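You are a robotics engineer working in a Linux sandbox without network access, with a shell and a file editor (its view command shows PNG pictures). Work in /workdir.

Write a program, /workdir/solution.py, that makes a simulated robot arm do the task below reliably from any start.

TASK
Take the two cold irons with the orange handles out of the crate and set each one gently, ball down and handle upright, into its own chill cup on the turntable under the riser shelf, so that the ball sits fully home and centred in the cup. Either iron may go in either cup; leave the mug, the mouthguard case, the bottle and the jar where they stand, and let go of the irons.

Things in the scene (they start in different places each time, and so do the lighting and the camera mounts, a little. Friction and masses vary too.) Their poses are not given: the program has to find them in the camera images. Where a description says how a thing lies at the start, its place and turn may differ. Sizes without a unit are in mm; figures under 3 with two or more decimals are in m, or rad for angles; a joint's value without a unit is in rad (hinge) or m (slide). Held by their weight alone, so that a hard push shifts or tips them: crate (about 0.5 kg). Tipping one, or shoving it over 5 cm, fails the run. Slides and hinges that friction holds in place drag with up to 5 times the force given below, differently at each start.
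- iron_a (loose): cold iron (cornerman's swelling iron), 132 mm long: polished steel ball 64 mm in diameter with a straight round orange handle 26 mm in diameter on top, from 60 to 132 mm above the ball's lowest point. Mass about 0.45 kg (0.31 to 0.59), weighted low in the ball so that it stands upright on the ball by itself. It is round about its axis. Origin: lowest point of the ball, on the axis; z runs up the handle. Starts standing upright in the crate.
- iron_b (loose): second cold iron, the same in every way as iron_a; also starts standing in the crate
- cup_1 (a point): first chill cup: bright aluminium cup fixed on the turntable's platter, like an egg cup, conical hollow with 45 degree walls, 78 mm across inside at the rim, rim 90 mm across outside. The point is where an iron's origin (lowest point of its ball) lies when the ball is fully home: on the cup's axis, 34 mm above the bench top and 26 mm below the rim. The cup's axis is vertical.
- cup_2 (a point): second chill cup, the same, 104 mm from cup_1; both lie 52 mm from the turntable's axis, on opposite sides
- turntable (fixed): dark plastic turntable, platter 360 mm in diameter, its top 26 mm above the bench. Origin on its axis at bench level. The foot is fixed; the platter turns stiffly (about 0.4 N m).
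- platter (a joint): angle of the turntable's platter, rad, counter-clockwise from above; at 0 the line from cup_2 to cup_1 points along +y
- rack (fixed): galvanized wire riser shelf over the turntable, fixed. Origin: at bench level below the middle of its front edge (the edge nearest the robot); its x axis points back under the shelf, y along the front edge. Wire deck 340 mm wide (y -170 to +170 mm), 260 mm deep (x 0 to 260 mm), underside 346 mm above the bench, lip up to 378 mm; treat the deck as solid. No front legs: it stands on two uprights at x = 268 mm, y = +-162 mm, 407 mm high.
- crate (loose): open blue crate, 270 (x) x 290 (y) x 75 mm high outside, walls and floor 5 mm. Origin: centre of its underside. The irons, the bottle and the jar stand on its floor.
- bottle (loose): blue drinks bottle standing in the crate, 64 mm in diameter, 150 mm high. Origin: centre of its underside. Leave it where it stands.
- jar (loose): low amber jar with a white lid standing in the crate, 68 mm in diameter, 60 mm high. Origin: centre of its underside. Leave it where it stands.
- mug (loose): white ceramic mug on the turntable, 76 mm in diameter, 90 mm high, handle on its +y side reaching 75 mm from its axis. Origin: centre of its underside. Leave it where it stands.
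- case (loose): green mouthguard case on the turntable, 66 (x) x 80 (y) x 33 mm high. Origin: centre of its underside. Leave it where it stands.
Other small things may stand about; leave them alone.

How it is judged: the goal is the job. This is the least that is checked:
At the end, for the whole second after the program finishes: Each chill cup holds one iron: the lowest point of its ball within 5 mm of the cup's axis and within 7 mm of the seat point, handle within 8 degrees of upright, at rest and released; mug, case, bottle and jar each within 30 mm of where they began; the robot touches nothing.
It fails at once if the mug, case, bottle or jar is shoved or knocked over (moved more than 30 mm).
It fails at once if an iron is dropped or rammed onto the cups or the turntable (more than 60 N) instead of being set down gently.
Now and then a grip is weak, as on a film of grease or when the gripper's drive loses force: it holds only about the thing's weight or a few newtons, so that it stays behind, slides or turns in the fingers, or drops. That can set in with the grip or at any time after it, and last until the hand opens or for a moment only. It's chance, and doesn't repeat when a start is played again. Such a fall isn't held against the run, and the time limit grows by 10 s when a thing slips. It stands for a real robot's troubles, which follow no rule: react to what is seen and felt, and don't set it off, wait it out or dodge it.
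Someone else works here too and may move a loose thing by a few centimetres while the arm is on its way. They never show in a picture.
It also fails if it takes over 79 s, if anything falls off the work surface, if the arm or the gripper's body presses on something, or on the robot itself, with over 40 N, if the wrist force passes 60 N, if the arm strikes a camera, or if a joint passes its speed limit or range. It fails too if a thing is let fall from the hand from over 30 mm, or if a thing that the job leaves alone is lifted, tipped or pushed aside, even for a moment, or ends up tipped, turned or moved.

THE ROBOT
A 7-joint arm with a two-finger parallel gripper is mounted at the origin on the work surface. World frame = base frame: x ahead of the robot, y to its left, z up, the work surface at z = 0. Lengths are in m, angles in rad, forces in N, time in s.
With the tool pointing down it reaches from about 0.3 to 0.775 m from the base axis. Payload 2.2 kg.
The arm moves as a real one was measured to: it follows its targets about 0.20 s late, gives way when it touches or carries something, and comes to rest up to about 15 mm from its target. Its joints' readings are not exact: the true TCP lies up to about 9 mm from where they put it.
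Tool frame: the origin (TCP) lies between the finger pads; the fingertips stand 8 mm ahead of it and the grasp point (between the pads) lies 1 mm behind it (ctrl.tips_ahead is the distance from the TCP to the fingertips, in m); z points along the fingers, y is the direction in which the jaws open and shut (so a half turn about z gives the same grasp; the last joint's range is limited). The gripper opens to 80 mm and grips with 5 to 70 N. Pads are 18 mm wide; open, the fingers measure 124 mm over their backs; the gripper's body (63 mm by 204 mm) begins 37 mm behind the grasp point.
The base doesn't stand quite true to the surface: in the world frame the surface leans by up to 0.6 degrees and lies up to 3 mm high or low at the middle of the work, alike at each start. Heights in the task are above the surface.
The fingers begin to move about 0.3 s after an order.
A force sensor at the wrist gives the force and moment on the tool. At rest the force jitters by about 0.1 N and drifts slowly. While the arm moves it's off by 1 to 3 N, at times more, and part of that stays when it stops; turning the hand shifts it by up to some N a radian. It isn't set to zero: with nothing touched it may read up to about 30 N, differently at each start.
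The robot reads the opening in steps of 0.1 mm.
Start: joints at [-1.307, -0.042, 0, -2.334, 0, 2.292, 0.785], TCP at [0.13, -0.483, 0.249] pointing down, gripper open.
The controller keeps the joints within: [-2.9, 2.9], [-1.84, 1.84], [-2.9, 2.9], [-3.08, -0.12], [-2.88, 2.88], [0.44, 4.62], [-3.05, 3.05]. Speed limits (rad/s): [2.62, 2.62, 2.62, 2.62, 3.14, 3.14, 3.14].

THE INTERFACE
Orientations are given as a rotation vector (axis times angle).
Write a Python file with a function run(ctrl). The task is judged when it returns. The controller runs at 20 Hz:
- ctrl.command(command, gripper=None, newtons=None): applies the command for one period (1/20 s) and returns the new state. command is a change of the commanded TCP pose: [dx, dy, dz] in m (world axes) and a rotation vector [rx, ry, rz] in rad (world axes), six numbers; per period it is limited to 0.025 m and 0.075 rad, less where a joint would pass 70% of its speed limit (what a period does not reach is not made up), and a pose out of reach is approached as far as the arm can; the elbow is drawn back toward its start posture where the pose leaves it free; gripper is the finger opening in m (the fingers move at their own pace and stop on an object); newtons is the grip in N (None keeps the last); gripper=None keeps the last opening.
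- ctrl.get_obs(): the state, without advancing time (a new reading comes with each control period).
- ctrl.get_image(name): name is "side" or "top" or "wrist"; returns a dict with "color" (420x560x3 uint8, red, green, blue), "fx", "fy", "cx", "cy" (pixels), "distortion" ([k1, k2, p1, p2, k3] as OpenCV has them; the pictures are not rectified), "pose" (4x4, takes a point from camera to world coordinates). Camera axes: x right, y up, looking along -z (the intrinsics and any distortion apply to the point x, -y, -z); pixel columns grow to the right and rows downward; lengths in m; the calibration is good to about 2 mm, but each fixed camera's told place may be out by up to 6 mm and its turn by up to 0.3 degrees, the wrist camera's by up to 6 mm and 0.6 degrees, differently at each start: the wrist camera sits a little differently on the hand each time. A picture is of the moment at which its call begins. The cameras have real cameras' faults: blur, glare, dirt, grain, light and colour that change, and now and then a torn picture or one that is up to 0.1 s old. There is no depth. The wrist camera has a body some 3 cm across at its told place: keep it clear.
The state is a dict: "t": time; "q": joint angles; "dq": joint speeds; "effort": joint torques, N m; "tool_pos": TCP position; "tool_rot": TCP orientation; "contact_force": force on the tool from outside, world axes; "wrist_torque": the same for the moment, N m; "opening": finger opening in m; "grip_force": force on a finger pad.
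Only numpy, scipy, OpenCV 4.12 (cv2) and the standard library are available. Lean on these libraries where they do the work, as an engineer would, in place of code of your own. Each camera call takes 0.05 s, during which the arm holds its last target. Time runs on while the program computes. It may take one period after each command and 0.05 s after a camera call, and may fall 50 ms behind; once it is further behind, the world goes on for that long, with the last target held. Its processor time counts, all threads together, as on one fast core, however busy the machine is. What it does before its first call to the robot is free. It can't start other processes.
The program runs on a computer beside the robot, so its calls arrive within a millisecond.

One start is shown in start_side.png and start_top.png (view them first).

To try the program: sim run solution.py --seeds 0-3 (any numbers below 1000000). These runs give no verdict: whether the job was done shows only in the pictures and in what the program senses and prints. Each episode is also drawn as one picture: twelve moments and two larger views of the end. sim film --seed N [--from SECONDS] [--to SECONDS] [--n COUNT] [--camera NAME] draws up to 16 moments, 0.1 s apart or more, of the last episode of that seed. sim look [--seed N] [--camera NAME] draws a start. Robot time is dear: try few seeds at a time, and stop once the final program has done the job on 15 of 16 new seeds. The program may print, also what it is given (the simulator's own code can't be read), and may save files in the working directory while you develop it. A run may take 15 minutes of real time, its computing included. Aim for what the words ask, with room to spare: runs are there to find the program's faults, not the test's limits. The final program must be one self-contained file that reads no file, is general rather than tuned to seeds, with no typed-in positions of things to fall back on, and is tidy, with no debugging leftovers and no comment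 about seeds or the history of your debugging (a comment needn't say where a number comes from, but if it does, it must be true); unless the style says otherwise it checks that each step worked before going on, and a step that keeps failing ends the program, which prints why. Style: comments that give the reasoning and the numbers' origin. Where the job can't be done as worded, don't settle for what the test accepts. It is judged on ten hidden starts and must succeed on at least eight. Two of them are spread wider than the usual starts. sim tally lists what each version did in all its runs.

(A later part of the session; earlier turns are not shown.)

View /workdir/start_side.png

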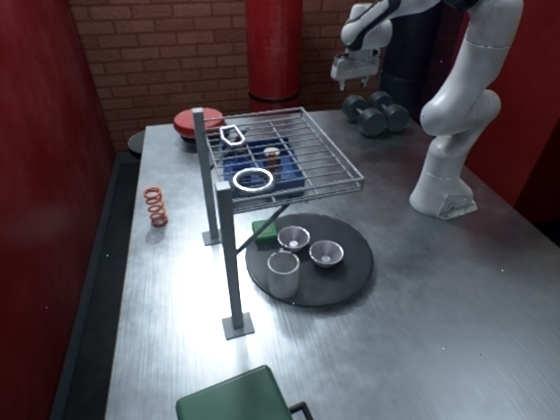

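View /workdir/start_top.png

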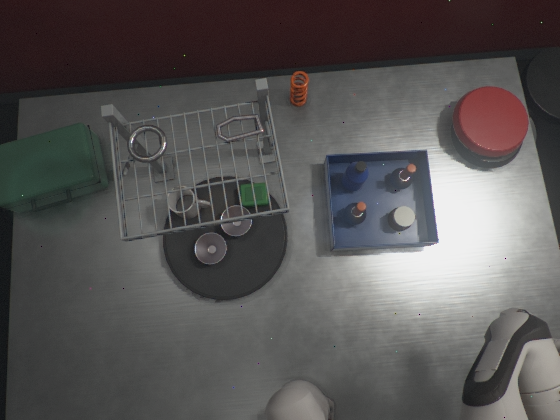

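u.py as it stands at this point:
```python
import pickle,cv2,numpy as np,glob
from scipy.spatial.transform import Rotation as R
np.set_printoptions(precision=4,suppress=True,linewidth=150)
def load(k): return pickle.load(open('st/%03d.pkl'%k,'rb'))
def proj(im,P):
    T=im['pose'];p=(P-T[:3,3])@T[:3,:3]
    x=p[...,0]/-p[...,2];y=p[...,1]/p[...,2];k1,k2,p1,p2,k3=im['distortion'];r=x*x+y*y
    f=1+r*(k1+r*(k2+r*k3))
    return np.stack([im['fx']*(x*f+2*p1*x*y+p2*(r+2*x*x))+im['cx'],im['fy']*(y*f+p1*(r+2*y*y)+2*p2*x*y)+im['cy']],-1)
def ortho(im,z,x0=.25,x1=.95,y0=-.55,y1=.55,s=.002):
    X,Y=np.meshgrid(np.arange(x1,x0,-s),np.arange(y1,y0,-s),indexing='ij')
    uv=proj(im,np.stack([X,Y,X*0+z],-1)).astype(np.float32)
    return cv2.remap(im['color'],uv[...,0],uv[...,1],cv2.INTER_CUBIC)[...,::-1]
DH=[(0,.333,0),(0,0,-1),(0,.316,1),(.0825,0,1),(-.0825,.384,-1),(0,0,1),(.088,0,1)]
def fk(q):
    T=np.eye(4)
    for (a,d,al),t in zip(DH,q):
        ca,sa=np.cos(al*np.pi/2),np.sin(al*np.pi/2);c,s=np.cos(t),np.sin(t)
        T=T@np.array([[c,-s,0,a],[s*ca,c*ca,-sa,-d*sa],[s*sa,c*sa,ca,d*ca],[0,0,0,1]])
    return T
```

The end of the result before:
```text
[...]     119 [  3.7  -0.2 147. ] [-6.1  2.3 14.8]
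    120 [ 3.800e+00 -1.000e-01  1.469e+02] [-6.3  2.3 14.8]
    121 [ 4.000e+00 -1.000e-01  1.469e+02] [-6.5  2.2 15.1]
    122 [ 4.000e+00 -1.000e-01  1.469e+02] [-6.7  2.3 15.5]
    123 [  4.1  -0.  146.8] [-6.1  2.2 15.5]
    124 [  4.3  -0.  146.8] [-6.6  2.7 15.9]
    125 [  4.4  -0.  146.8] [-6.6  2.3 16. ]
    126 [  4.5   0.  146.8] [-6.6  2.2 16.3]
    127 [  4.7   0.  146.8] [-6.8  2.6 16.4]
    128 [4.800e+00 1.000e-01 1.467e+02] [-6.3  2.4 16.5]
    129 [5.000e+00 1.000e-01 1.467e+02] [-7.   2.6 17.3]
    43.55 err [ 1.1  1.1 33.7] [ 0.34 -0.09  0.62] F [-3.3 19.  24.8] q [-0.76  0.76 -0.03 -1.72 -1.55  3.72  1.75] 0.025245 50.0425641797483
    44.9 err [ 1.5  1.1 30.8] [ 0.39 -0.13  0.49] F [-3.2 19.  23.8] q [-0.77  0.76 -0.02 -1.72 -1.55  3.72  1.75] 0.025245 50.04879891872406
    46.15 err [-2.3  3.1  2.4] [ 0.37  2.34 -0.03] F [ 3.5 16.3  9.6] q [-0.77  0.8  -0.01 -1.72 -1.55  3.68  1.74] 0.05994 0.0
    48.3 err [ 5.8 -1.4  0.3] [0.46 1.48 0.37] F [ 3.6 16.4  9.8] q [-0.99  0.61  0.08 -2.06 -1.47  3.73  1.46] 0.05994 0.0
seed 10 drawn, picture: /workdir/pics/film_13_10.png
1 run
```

```bash
cd /workdir; cat > t4.py <<'E'
from u import *
log,pics=pickle.load(open('e1.pkl','rb'))
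ns=['survey','pre','pre2','pre3','at','closed','lift','stand','stand2','over','seat','open']
L=[pics[n]['wrist']['color'][...,::-1] for n in ns]
cv2.imwrite('o.png',np.vstack([np.hstack(L[k:k+3]) for k in range(0,12,3)]))
L=[cv2.resize(pics[n][c]['color'][...,::-1],None,fx=1.6,fy=1.6,interpolation=cv2.INTER_CUBIC) for n in('at','over') for c in('side','top')]
cv2.imwrite('o2.png',np.vstack([np.hstack(L[k:k+2]) for k in range(0,4,2)]))
E
python3 t4.py
```

View /workdir/o.png

View /workdir/o2.png

View /workdir/pics/film_13_10.png

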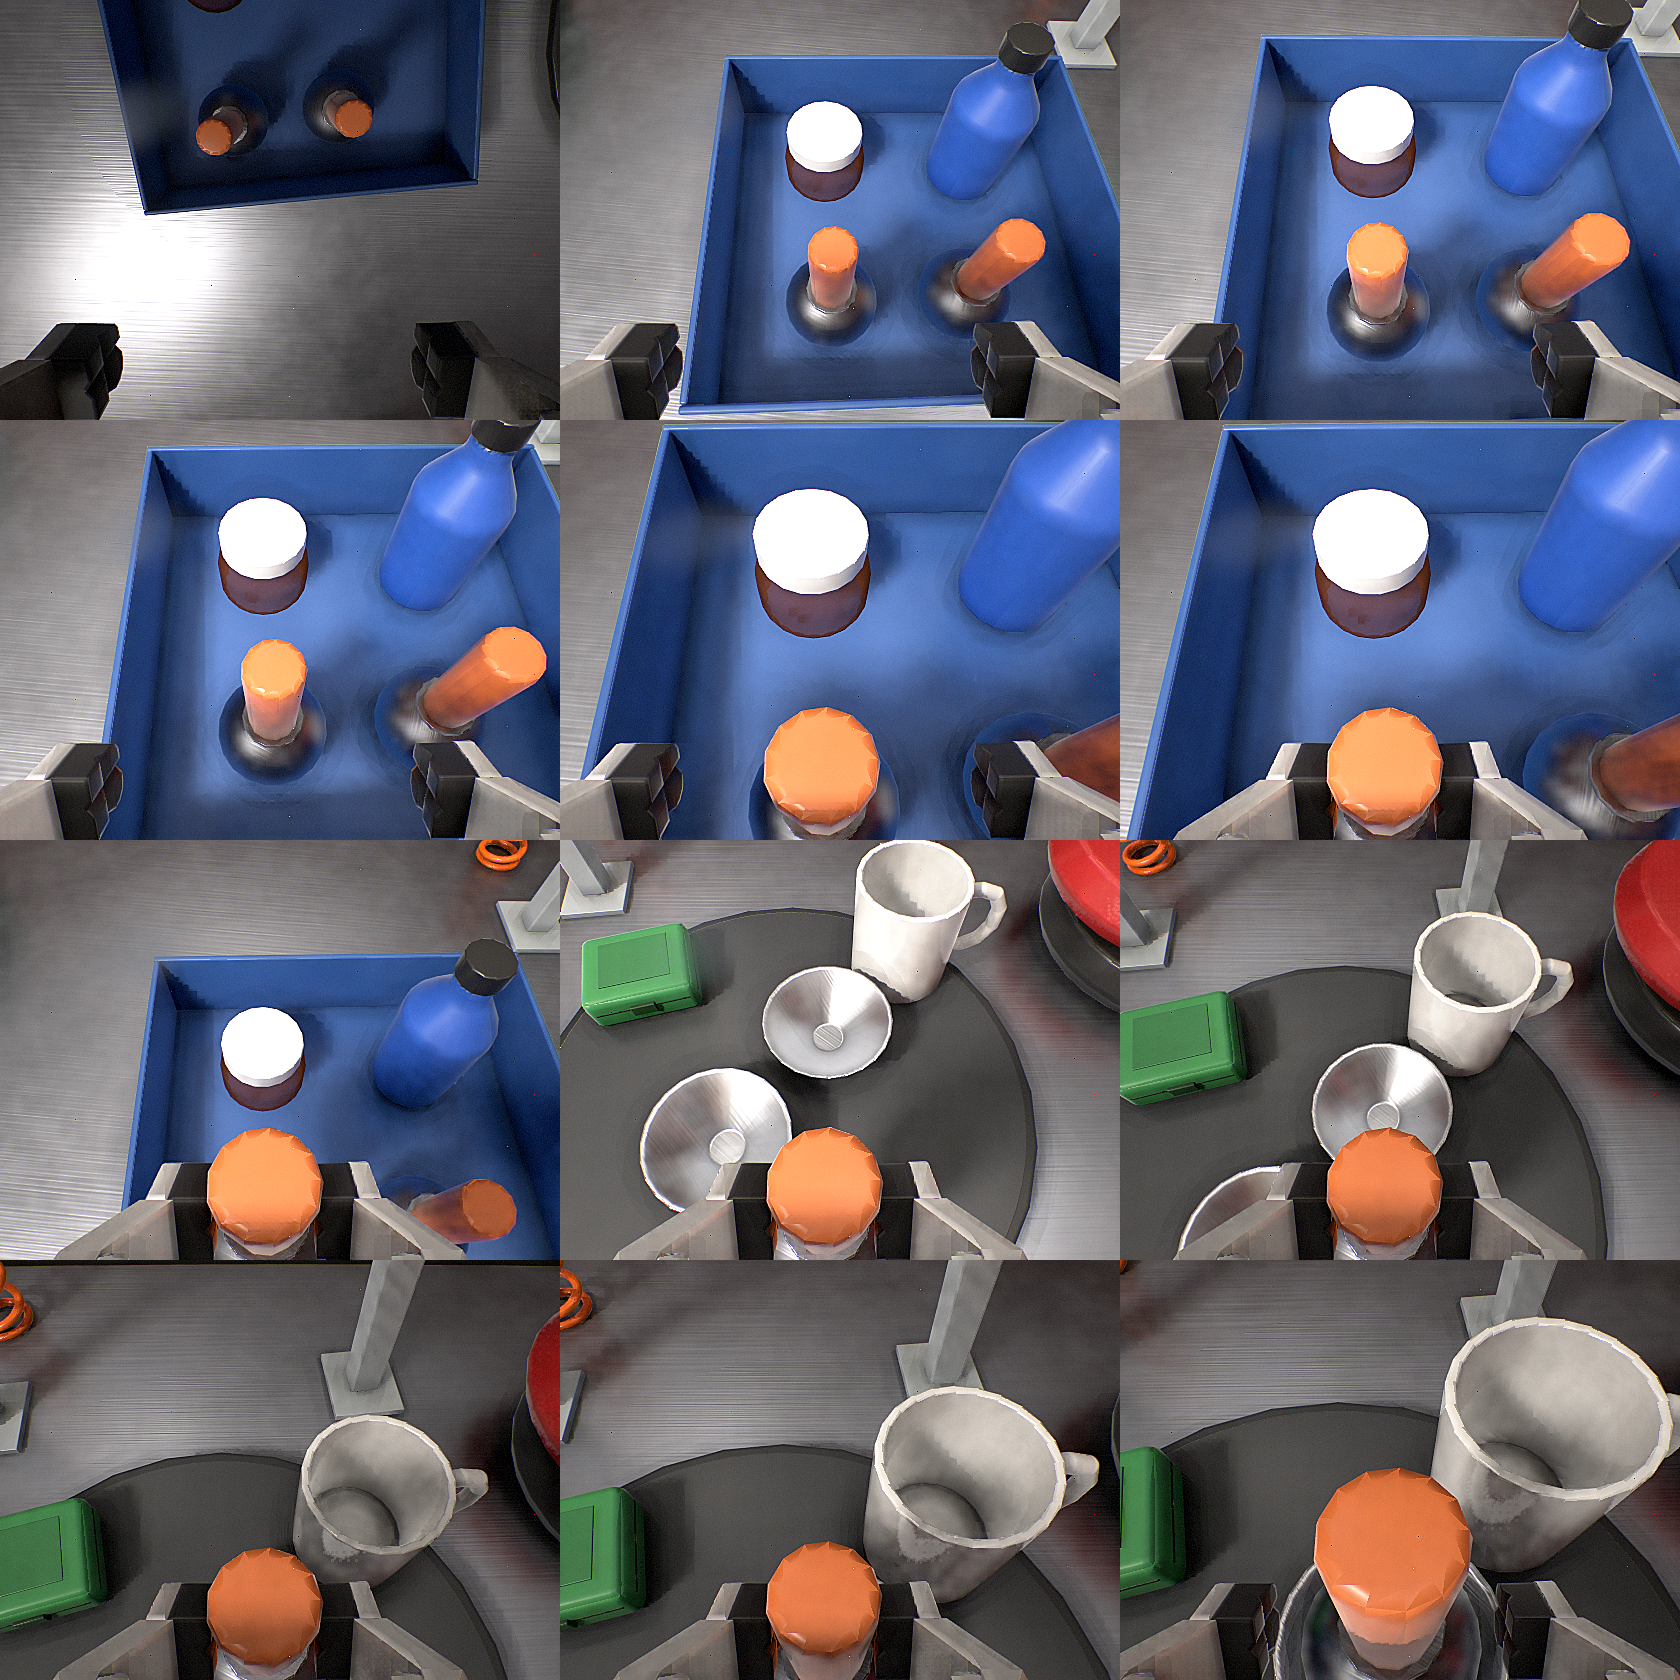

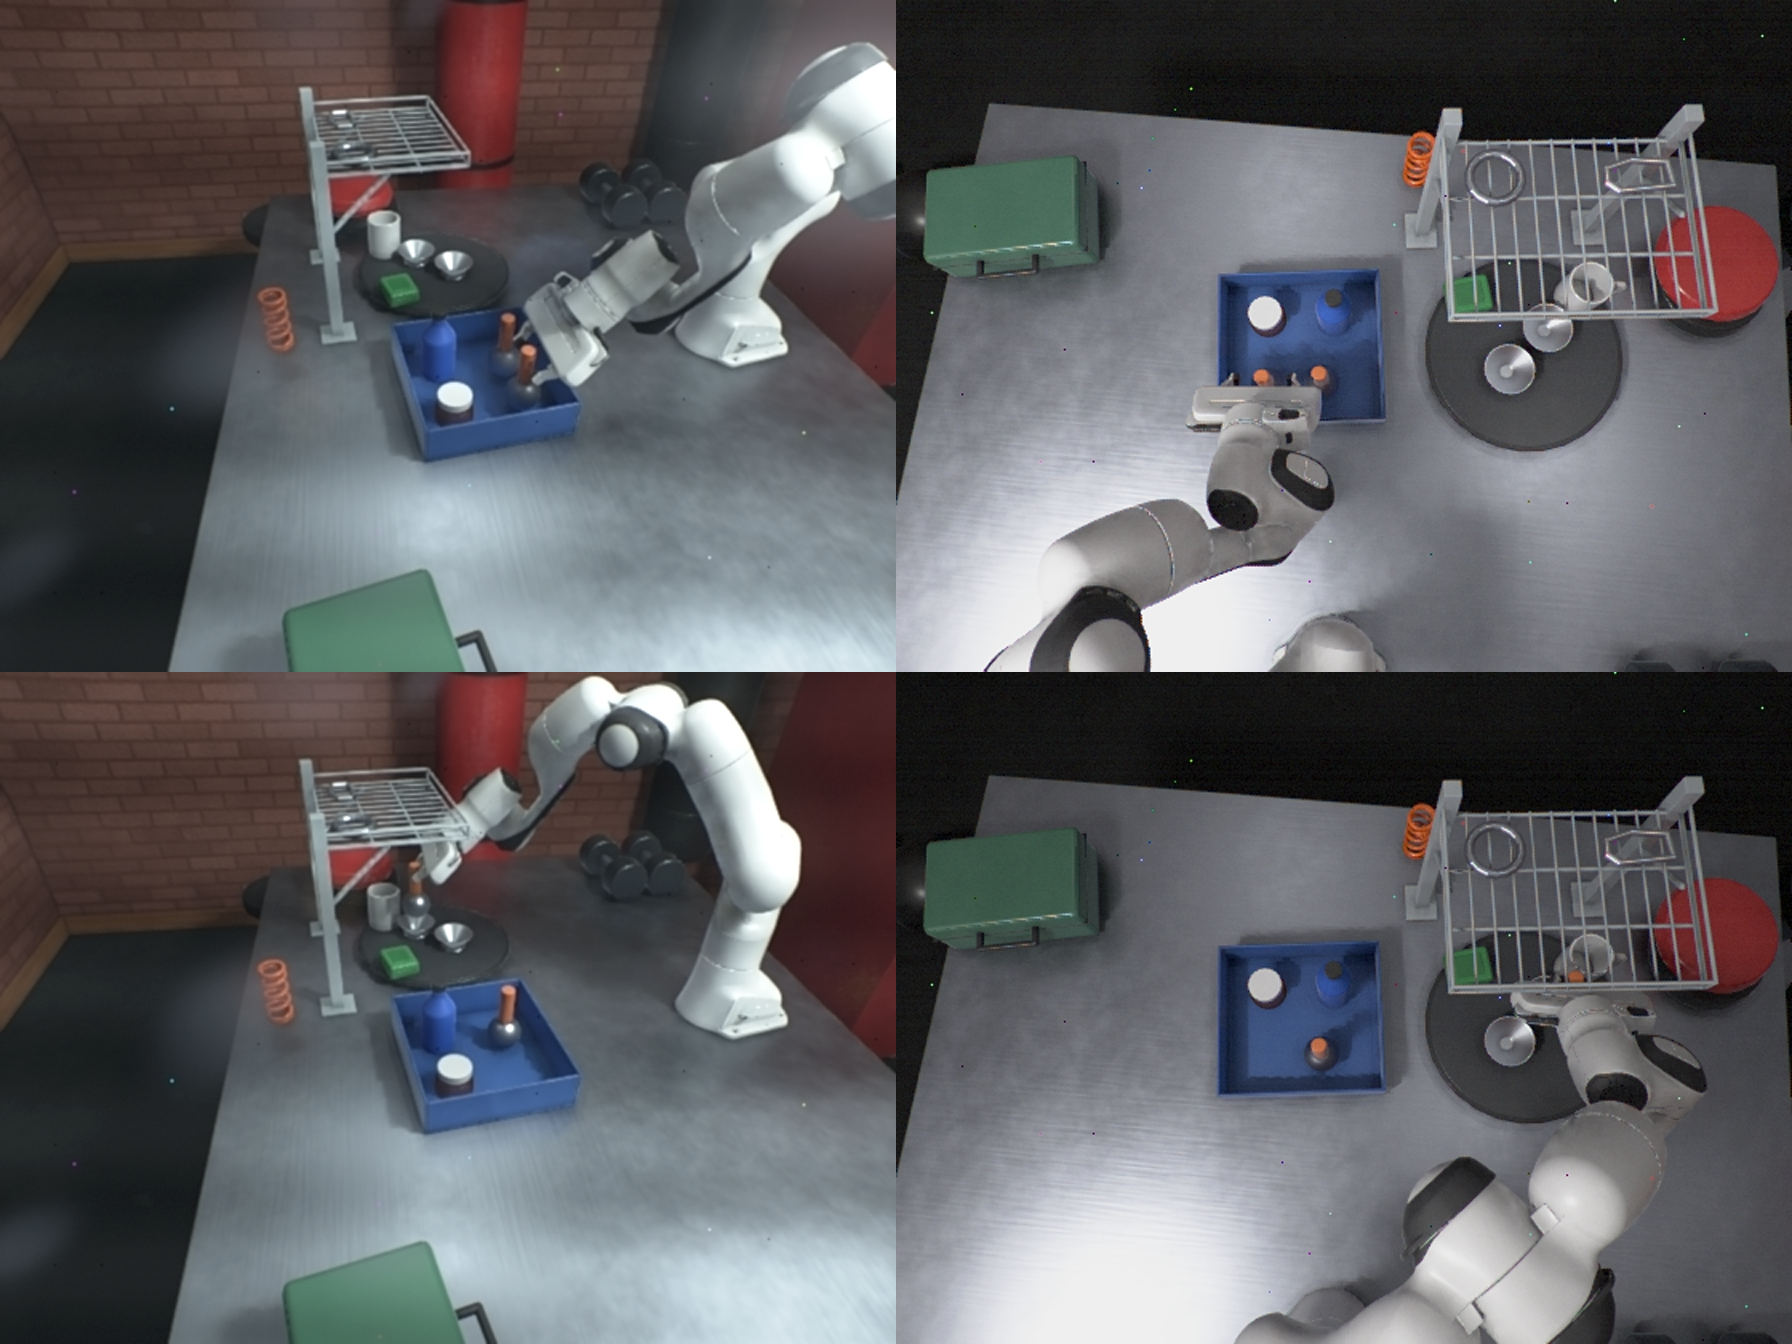

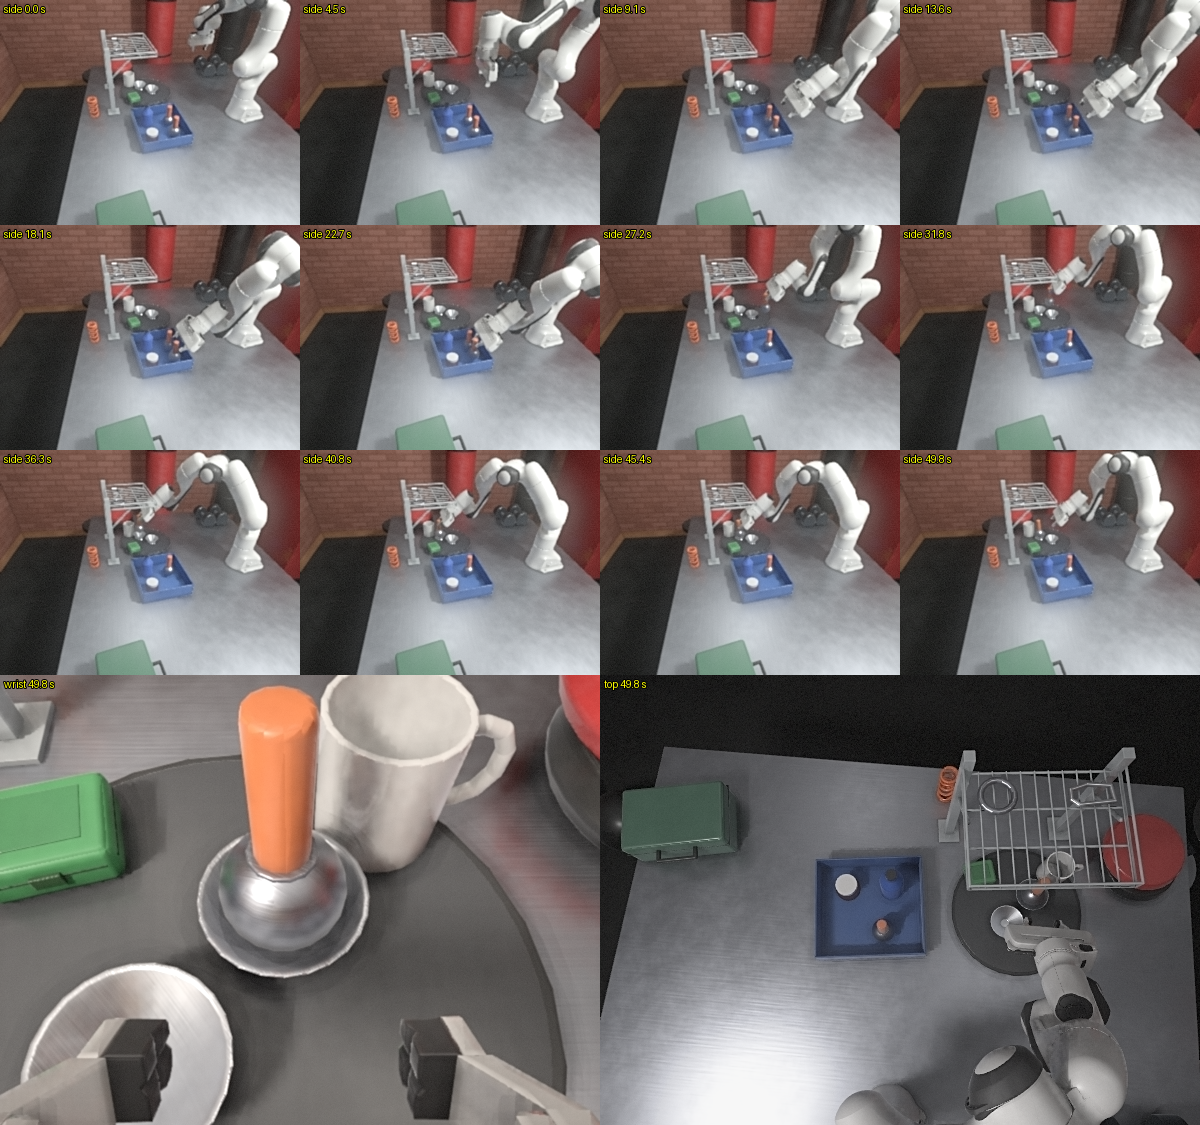

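```bash
cd /workdir; cat > p_kin.py <<'E'
LINKS = [(0, .333, 0), (0, 0, -1), (0, .316, 1), (.0825, 0, 1), (-.0825, .384, -1), (0, 0, 1), (.088, 0, 1)]
FLANGE_TO_TOOL = np.eye(4)
FLANGE_TO_TOOL[:3, :3], FLANGE_TO_TOOL[2, 3] = about_z(-np.pi / 4), 0.2112
Q_START=np.array([-1.307, -0.042, 0, -2.334, 0, 2.292, 0.785])
Q_LOW=np.array([-2.9,-1.84,-2.9,-3.08,-2.88,.44,-3.05]);Q_HIGH=np.array([2.9,1.84,2.9,-.12,2.88,4.62,3.05])
def link_frames(q):
    frames, frame = [], np.eye(4)
    for (a, d, twist), c, s in zip(LINKS, np.cos(q), np.sin(q)):
        flat = 1 - abs(twist)
        frame = frame @ np.array([[c, -s, 0, a], [s * flat, c * flat, -twist, -d * twist], [s * twist, c * twist, flat, d * flat], [0, 0, 0, 1]])
        frames.append(frame)
    return np.array(frames + [frame @ FLANGE_TO_TOOL])
def jacobian(frames):
    axes = frames[:7, :3, 2]
    return np.vstack([np.cross(axes, frames[7, :3, 3] - frames[:7, :3, 3]).T, axes.T])
E
cat > t5.py <<'E'
exec(open('p_scene.py').read());exec(open('p_kin.py').read())
import pickle;np.set_printoptions(precision=3,suppress=True,linewidth=150)
log,pics=pickle.load(open('e1.pkl','rb'))
Q=np.array([l['q'] for l in log])
def sim(k,cap=9):
    q=Q_START.copy();o=[]
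    for l in log:
        for it in range(2):
            F=link_frames(q);J=jacobian(F);e=np.r_[l['cp']-F[7,:3,3],Rotation.from_matrix(l['cR']@F[7,:3,:3].T).as_rotvec()]
            Ji=np.linalg.pinv(J);q=q+Ji@e
            if it==0:
                n=k*(np.eye(7)-Ji@J)@(Q_START-q); q+=n*min(1,cap/np.abs(n).max())
        o.append(q.copy())
    return np.array(o)
for k in(.01,.02,.03,.05,.1,.2):
  for cap in (.01,.02,9):
    S=sim(k,cap);print(k,cap,np.sqrt(((S[:-4]-Q[4:])**2).mean(0)))
S=sim(.05)
for i in range(0,len(Q)-4,20):print(i,Q[i+4],S[i]-Q[i+4])
P=np.array([l['tool_pos'] for l in log]);C=np.array([l['cp'] for l in log])
for d in range(1,8):print(d,np.sqrt(((P[d:700]-C[:700-d])**2).mean(0))*1000)
print([round(l['opening']*1000,1) for l in log[392:425]]);print([round(l['grip_force']) for l in log[392:425]])
F=np.array([l['contact_force'] for l in log]);print(F[:560:5].T.round(1))
E
python3 t5.py
```

```text
0.01 0.01 [0.827 0.54  0.74  0.055 0.498 0.165 0.615]
0.01 0.02 [0.827 0.54  0.74  0.055 0.498 0.165 0.615]
0.01 9 [0.827 0.54  0.74  0.055 0.498 0.165 0.615]
0.02 0.01 [0.833 0.537 0.747 0.055 0.494 0.164 0.61 ]
0.02 0.02 [0.833 0.537 0.747 0.055 0.494 0.164 0.61 ]
0.02 9 [0.833 0.537 0.747 0.055 0.494 0.164 0.61 ]
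0.03 0.01 [0.834 0.535 0.75  0.055 0.492 0.164 0.608]
0.03 0.02 [0.834 0.535 0.75  0.055 0.492 0.164 0.608]
0.03 9 [0.834 0.535 0.75  0.055 0.492 0.164 0.608]
0.05 0.01 [0.833 0.535 0.75  0.055 0.49  0.165 0.606]
0.05 0.02 [0.185 0.091 0.203 0.038 0.183 0.094 0.203]
0.05 9 [0.185 0.091 0.203 0.038 0.183 0.094 0.203]
0.1 0.01 [0.191 0.09  0.21  0.039 0.184 0.096 0.204]
0.1 0.02 [0.201 0.083 0.221 0.042 0.17  0.099 0.201]
0.1 9 [0.207 0.083 0.228 0.047 0.176 0.102 0.214]
0.2 0.01 [0.193 0.088 0.212 0.038 0.179 0.096 0.202]
0.2 0.02 [0.205 0.083 0.224 0.043 0.17  0.101 0.204]
0.2 9 [0.219 0.084 0.243 0.058 0.199 0.107 0.251]
0 [-1.307 -0.042  0.003 -2.334 -0.     2.292  0.785] [ 0.001 -0.002 -0.002 -0.001  0.     0.    -0.001]
20 [-0.974 -0.492  0.162 -2.682  0.123  2.279  0.647] [-0.021 -0.07  -0.004 -0.05   0.034 -0.003 -0.049]
40 [-0.538 -0.682  0.27  -2.742  0.204  2.254  0.644] [-0.065 -0.018  0.056  0.009  0.072 -0.009 -0.04 ]
60 [-0.24  -0.484  0.372 -2.538  0.194  2.139  0.837] [-0.215 -0.004  0.192  0.047  0.088 -0.046 -0.069]
80 [-0.084 -0.347  0.3   -2.428  0.13   2.105  0.911] [-0.373 -0.054  0.345  0.031  0.138 -0.049 -0.104]
100 [ 0.051 -0.368  0.243 -2.626  0.088  2.498  0.974] [-0.402 -0.146  0.417 -0.026  0.313 -0.054 -0.218]
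120 [-0.71  -0.386  1.24  -3.033  0.047  3.609  1.261] [ 0.111  0.315  0.054  0.041  0.6    0.192 -0.539]
140 [-0.738 -0.384  1.284 -3.033  0.073  3.625  1.261] [ 0.034  0.276  0.104  0.034  0.52   0.161 -0.478]
160 [-1.211 -0.377  1.734 -2.984  0.086  3.744  1.261] [-0.066 -0.052  0.065  0.002 -0.054  0.077  0.098]
180 [-1.233 -0.377  1.749 -2.972  0.086  3.744  1.261] [-0.057 -0.078  0.039  0.004 -0.105  0.075  0.142]
200 [-1.263 -0.377  1.766 -2.96   0.077  3.744  1.261] [-0.05  -0.083  0.031  0.005 -0.114  0.073  0.15 ]
220 [-1.263 -0.377  1.767 -2.959  0.077  3.744  1.261] [-0.028 -0.083  0.019 -0.007 -0.106  0.075  0.151]
240 [-1.263 -0.377  1.767 -2.959  0.077  3.744  1.261] [-0.025 -0.082  0.018 -0.009 -0.102  0.075  0.149]
260 [-1.256 -0.377  1.767 -2.959  0.077  3.744  1.263] [-0.023 -0.085  0.019 -0.006 -0.096  0.068  0.151]
280 [-1.261 -0.377  1.781 -2.959  0.077  3.744  1.272] [-0.041 -0.099  0.028 -0.003 -0.105  0.079  0.158]
300 [-1.342 -0.389  1.865 -2.959  0.07   3.773  1.298] [-0.017 -0.129  0.006  0.003 -0.115  0.083  0.178]
320 [-1.349 -0.391  1.871 -2.959  0.067  3.775  1.302] [-0.015 -0.134  0.002  0.007 -0.121  0.081  0.184]
340 [-1.673 -0.69   2.1   -2.801 -0.165  3.902  1.616] [-0.023 -0.082  0.043  0.023  0.03   0.077  0.039]
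360 [-1.652 -0.777  2.062 -2.78  -0.241  3.927  1.733] [-0.039 -0.004  0.074  0.003  0.098  0.053 -0.065]
380 [-1.631 -0.801  2.038 -2.775 -0.268  3.928  1.774] [-0.054  0.024  0.095 -0.001  0.125  0.046 -0.105]
400 [-1.625 -0.811  2.03  -2.774 -0.277  3.931  1.788] [-0.06   0.033  0.102 -0.002  0.134  0.044 -0.12 ]
420 [-1.618 -0.814  2.018 -2.774 -0.293  3.932  1.796] [-0.061  0.046  0.106 -0.005  0.147  0.037 -0.131]
440 [-1.188 -0.533  1.509 -2.841 -0.419  3.649  1.686] [-0.013  0.142  0.106 -0.031  0.34   0.027 -0.336]
460 [-1.178 -0.488  1.504 -2.85  -0.385  3.639  1.618] [-0.021  0.131  0.129 -0.025  0.38   0.036 -0.343]
480 [-0.862 -0.485  1.226 -2.995 -0.373  3.631  1.605] [ 0.094  0.14   0.059 -0.024  0.486  0.046 -0.407]
500 [-1.332 -0.264  1.069 -3.007 -0.592  3.769  1.197] [ 0.449  0.196 -0.411 -0.012  0.203  0.058 -0.27 ]
520 [-1.607  0.432  0.669 -2.279 -1.71   3.524  1.555] [ 0.3   -0.016 -0.308  0.002  0.192  0.159 -0.132]
540 [-1.298  0.473  0.347 -2.144 -1.746  3.64   1.646] [ 0.093 -0.025 -0.112 -0.039  0.156  0.086 -0.127]
560 [-1.166  0.458  0.207 -2.133 -1.71   3.692  1.646] [-0.001 -0.013 -0.01  -0.037  0.113  0.048 -0.106]
580 [-1.093  0.453  0.134 -2.13  -1.687  3.714  1.646] [-0.061 -0.006  0.054 -0.036  0.094  0.025 -0.103]
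600 [-0.919  0.515  0.046 -1.976 -1.687  3.698  1.779] [-0.088  0.013  0.091 -0.01   0.043  0.003 -0.072]
620 [-0.828  0.54  -0.023 -1.91  -1.697  3.706  1.853] [-0.114  0.024  0.124  0.004  0.021 -0.009 -0.067]
640 [-0.649  0.656 -0.164 -1.689 -1.76   3.74   2.049] [-0.074  0.003  0.084 -0.012  0.044  0.001 -0.071]
660 [-0.616  0.68  -0.198 -1.686 -1.735  3.75   2.053] [-0.111 -0.001  0.127 -0.021  0.058 -0.018 -0.122]
680 [-0.598  0.682 -0.221 -1.681 -1.727  3.757  2.053] [-0.128 -0.     0.149 -0.018  0.043 -0.024 -0.113]
700 [-0.597  0.703 -0.221 -1.681 -1.695  3.757  2.019] [-0.151 -0.005  0.177 -0.03   0.04  -0.039 -0.129]
720 [-0.598  0.726 -0.22  -1.681 -1.663  3.757  1.979] [-0.187 -0.009  0.218 -0.042  0.035 -0.06  -0.145]
740 [-0.623  0.749 -0.192 -1.681 -1.636  3.757  1.932] [-0.202 -0.01   0.238 -0.053  0.035 -0.084 -0.157]
760 [-0.653  0.759 -0.159 -1.687 -1.614  3.752  1.887] [-0.215  0.003  0.258 -0.058  0.041 -0.105 -0.176]
780 [-0.686  0.759 -0.122 -1.702 -1.591  3.745  1.839] [-0.232  0.029  0.281 -0.054  0.046 -0.128 -0.199]
800 [-0.721  0.76  -0.08  -1.715 -1.566  3.737  1.791] [-0.26   0.059  0.315 -0.055  0.053 -0.159 -0.234]
820 [-0.754  0.763 -0.039 -1.722 -1.551  3.725  1.757] [-0.314  0.087  0.377 -0.063  0.048 -0.204 -0.276]
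840 [-0.767  0.763 -0.022 -1.724 -1.551  3.717  1.752] [-0.316  0.085  0.379 -0.057  0.018 -0.206 -0.248]
860 [-0.77   0.764 -0.018 -1.724 -1.551  3.708  1.752] [-0.293  0.079  0.35  -0.056  0.028 -0.183 -0.243]
880 [-0.77   0.8   -0.013 -1.724 -1.551  3.679  1.74 ] [-0.291  0.043  0.342 -0.056  0.029 -0.153 -0.231]
900 [-0.921  0.626  0.008 -2.028 -1.467  3.743  1.489] [-0.394  0.02   0.418 -0.118  0.085 -0.151 -0.259]
1 [ 7.282 13.768  6.776]
2 [5.831 9.793 5.73 ]
3 [4.78  6.201 4.948]
4 [4.45  4.209 4.588]
5 [4.999 5.828 4.755]
6 [6.198 9.341 5.397]
7 [ 7.743 13.319  6.36 ]
[80.5, 80.5, 80.5, 80.5, 80.5, 80.5, 80.5, 80.5, 78.3, 74.4, 69.7, 64.8, 59.8, 54.8, 49.8, 44.8, 39.8, 34.8, 29.8, 25.2, 25.2, 25.2, 25.2, 25.2, 25.2, 25.2, 25.2, 25.2, 25.2, 25.2, 25.2, 25.2, 25.2]
[0, 0, 0, 0, 0, 0, 0, 0, 0, 0, 0, 0, 0, 0, 0, 0, 0, 0, 0, 50, 50, 50, 50, 50, 50, 50, 50, 50, 50, 50, 50, 50, 50]
[[ 3.3  2.7  2.7  2.7  1.9  2.9  3.9  5.4  3.9  3.6  4.   1.8  4.3  4.2  3.7  3.6  3.5  3.3  3.3  3.5  3.5  3.7  3.1  3.2  2.9  3.9  3.9  3.7  3.6
   3.   2.8  4.   3.6  3.6  3.6  3.5  3.5  3.4  3.3  3.4  3.5  3.5  3.5  3.6  3.5  3.6  3.8  3.7  3.7  3.6  3.5  4.   3.8  3.9  3.7  3.9  3.8  3.8
   3.8  3.6  4.2  3.8  3.9  4.   3.8  3.6  3.9  3.5  4.5  3.7  3.7  3.6  3.5  3.5  3.8  3.6  3.5  3.5  3.8  3.5  3.6  3.6  3.5  3.7  3.6  3.7  4.5
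   4.5  4.2  3.9  3.9  3.8  4.   4.1  3.8  2.4  3.8  2.9  4.5  3.   2.8  5.1  4.   4.6  3.7  3.   4.   3.2  3.9  3.8  3.5  3.5]
 [17.1 16.2 17.2 15.4 15.9 17.6 19.5 17.1 17.3 16.1 15.9 14.8 16.3 16.7 17.  16.7 16.5 16.  16.4 15.5 16.9 16.1 17.7 15.6 16.5 16.3 16.6 16.3 16.3
  15.8 17.6 16.2 16.4 16.4 16.4 16.6 16.5 16.7 16.5 16.6 16.3 16.5 16.4 16.6 16.3 16.3 16.5 16.5 16.4 16.3 16.6 16.3 16.4 16.4 16.7 16.3 16.5 16.5
  16.6 16.6 16.3 16.2 16.1 16.5 16.4 16.4 17.  15.5 16.5 16.3 16.1 16.4 16.2 16.1 16.2 16.2 16.  16.2 16.3 16.2 16.3 16.2 16.1 16.  16.  16.1 16.2
  17.  16.  16.  16.8 16.1 16.5 16.3 16.1 16.4 16.1 16.7 16.8 17.2 16.3 15.1 15.8 16.2 17.9 14.3 15.8 16.4 16.3 16.5 16.7 16.1]
 [ 9.9  9.7  9.2 11.3  9.6  9.4  8.6 10.6  9.7  9.4  9.1  9.8  9.3 10.  10.5  9.8 10.   9.8  9.7 10.4  9.5  9.  10.4  8.7  9.   9.8  9.9  9.7  9.9
  11.1  9.7  9.7 10.2 10.1 10.1  9.8 10.  10.  10.  10.  10.  10.3 10.  10.   9.9  9.8  9.9 10.1 10.1  9.9  9.7  9.8  9.7  9.6 10.   9.6  9.7  9.7
   9.8  9.8  9.6  9.9  9.9  9.9 10.  10.1 10.1 11.1 10.  10.   9.4  9.5  9.8  9.9 10.   9.6 10.  10.1 10.1 10.1  9.9  9.8 10.  10.  10.   4.9  6.1
   7.9  8.2  6.8  6.5  6.6  6.8  7.1  6.9  6.1  7.1  6.5  6.5  7.3  7.8  7.8  5.7  8.   6.9  6.9  5.8  7.2  6.8  6.3  6.3  6.5]]
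```

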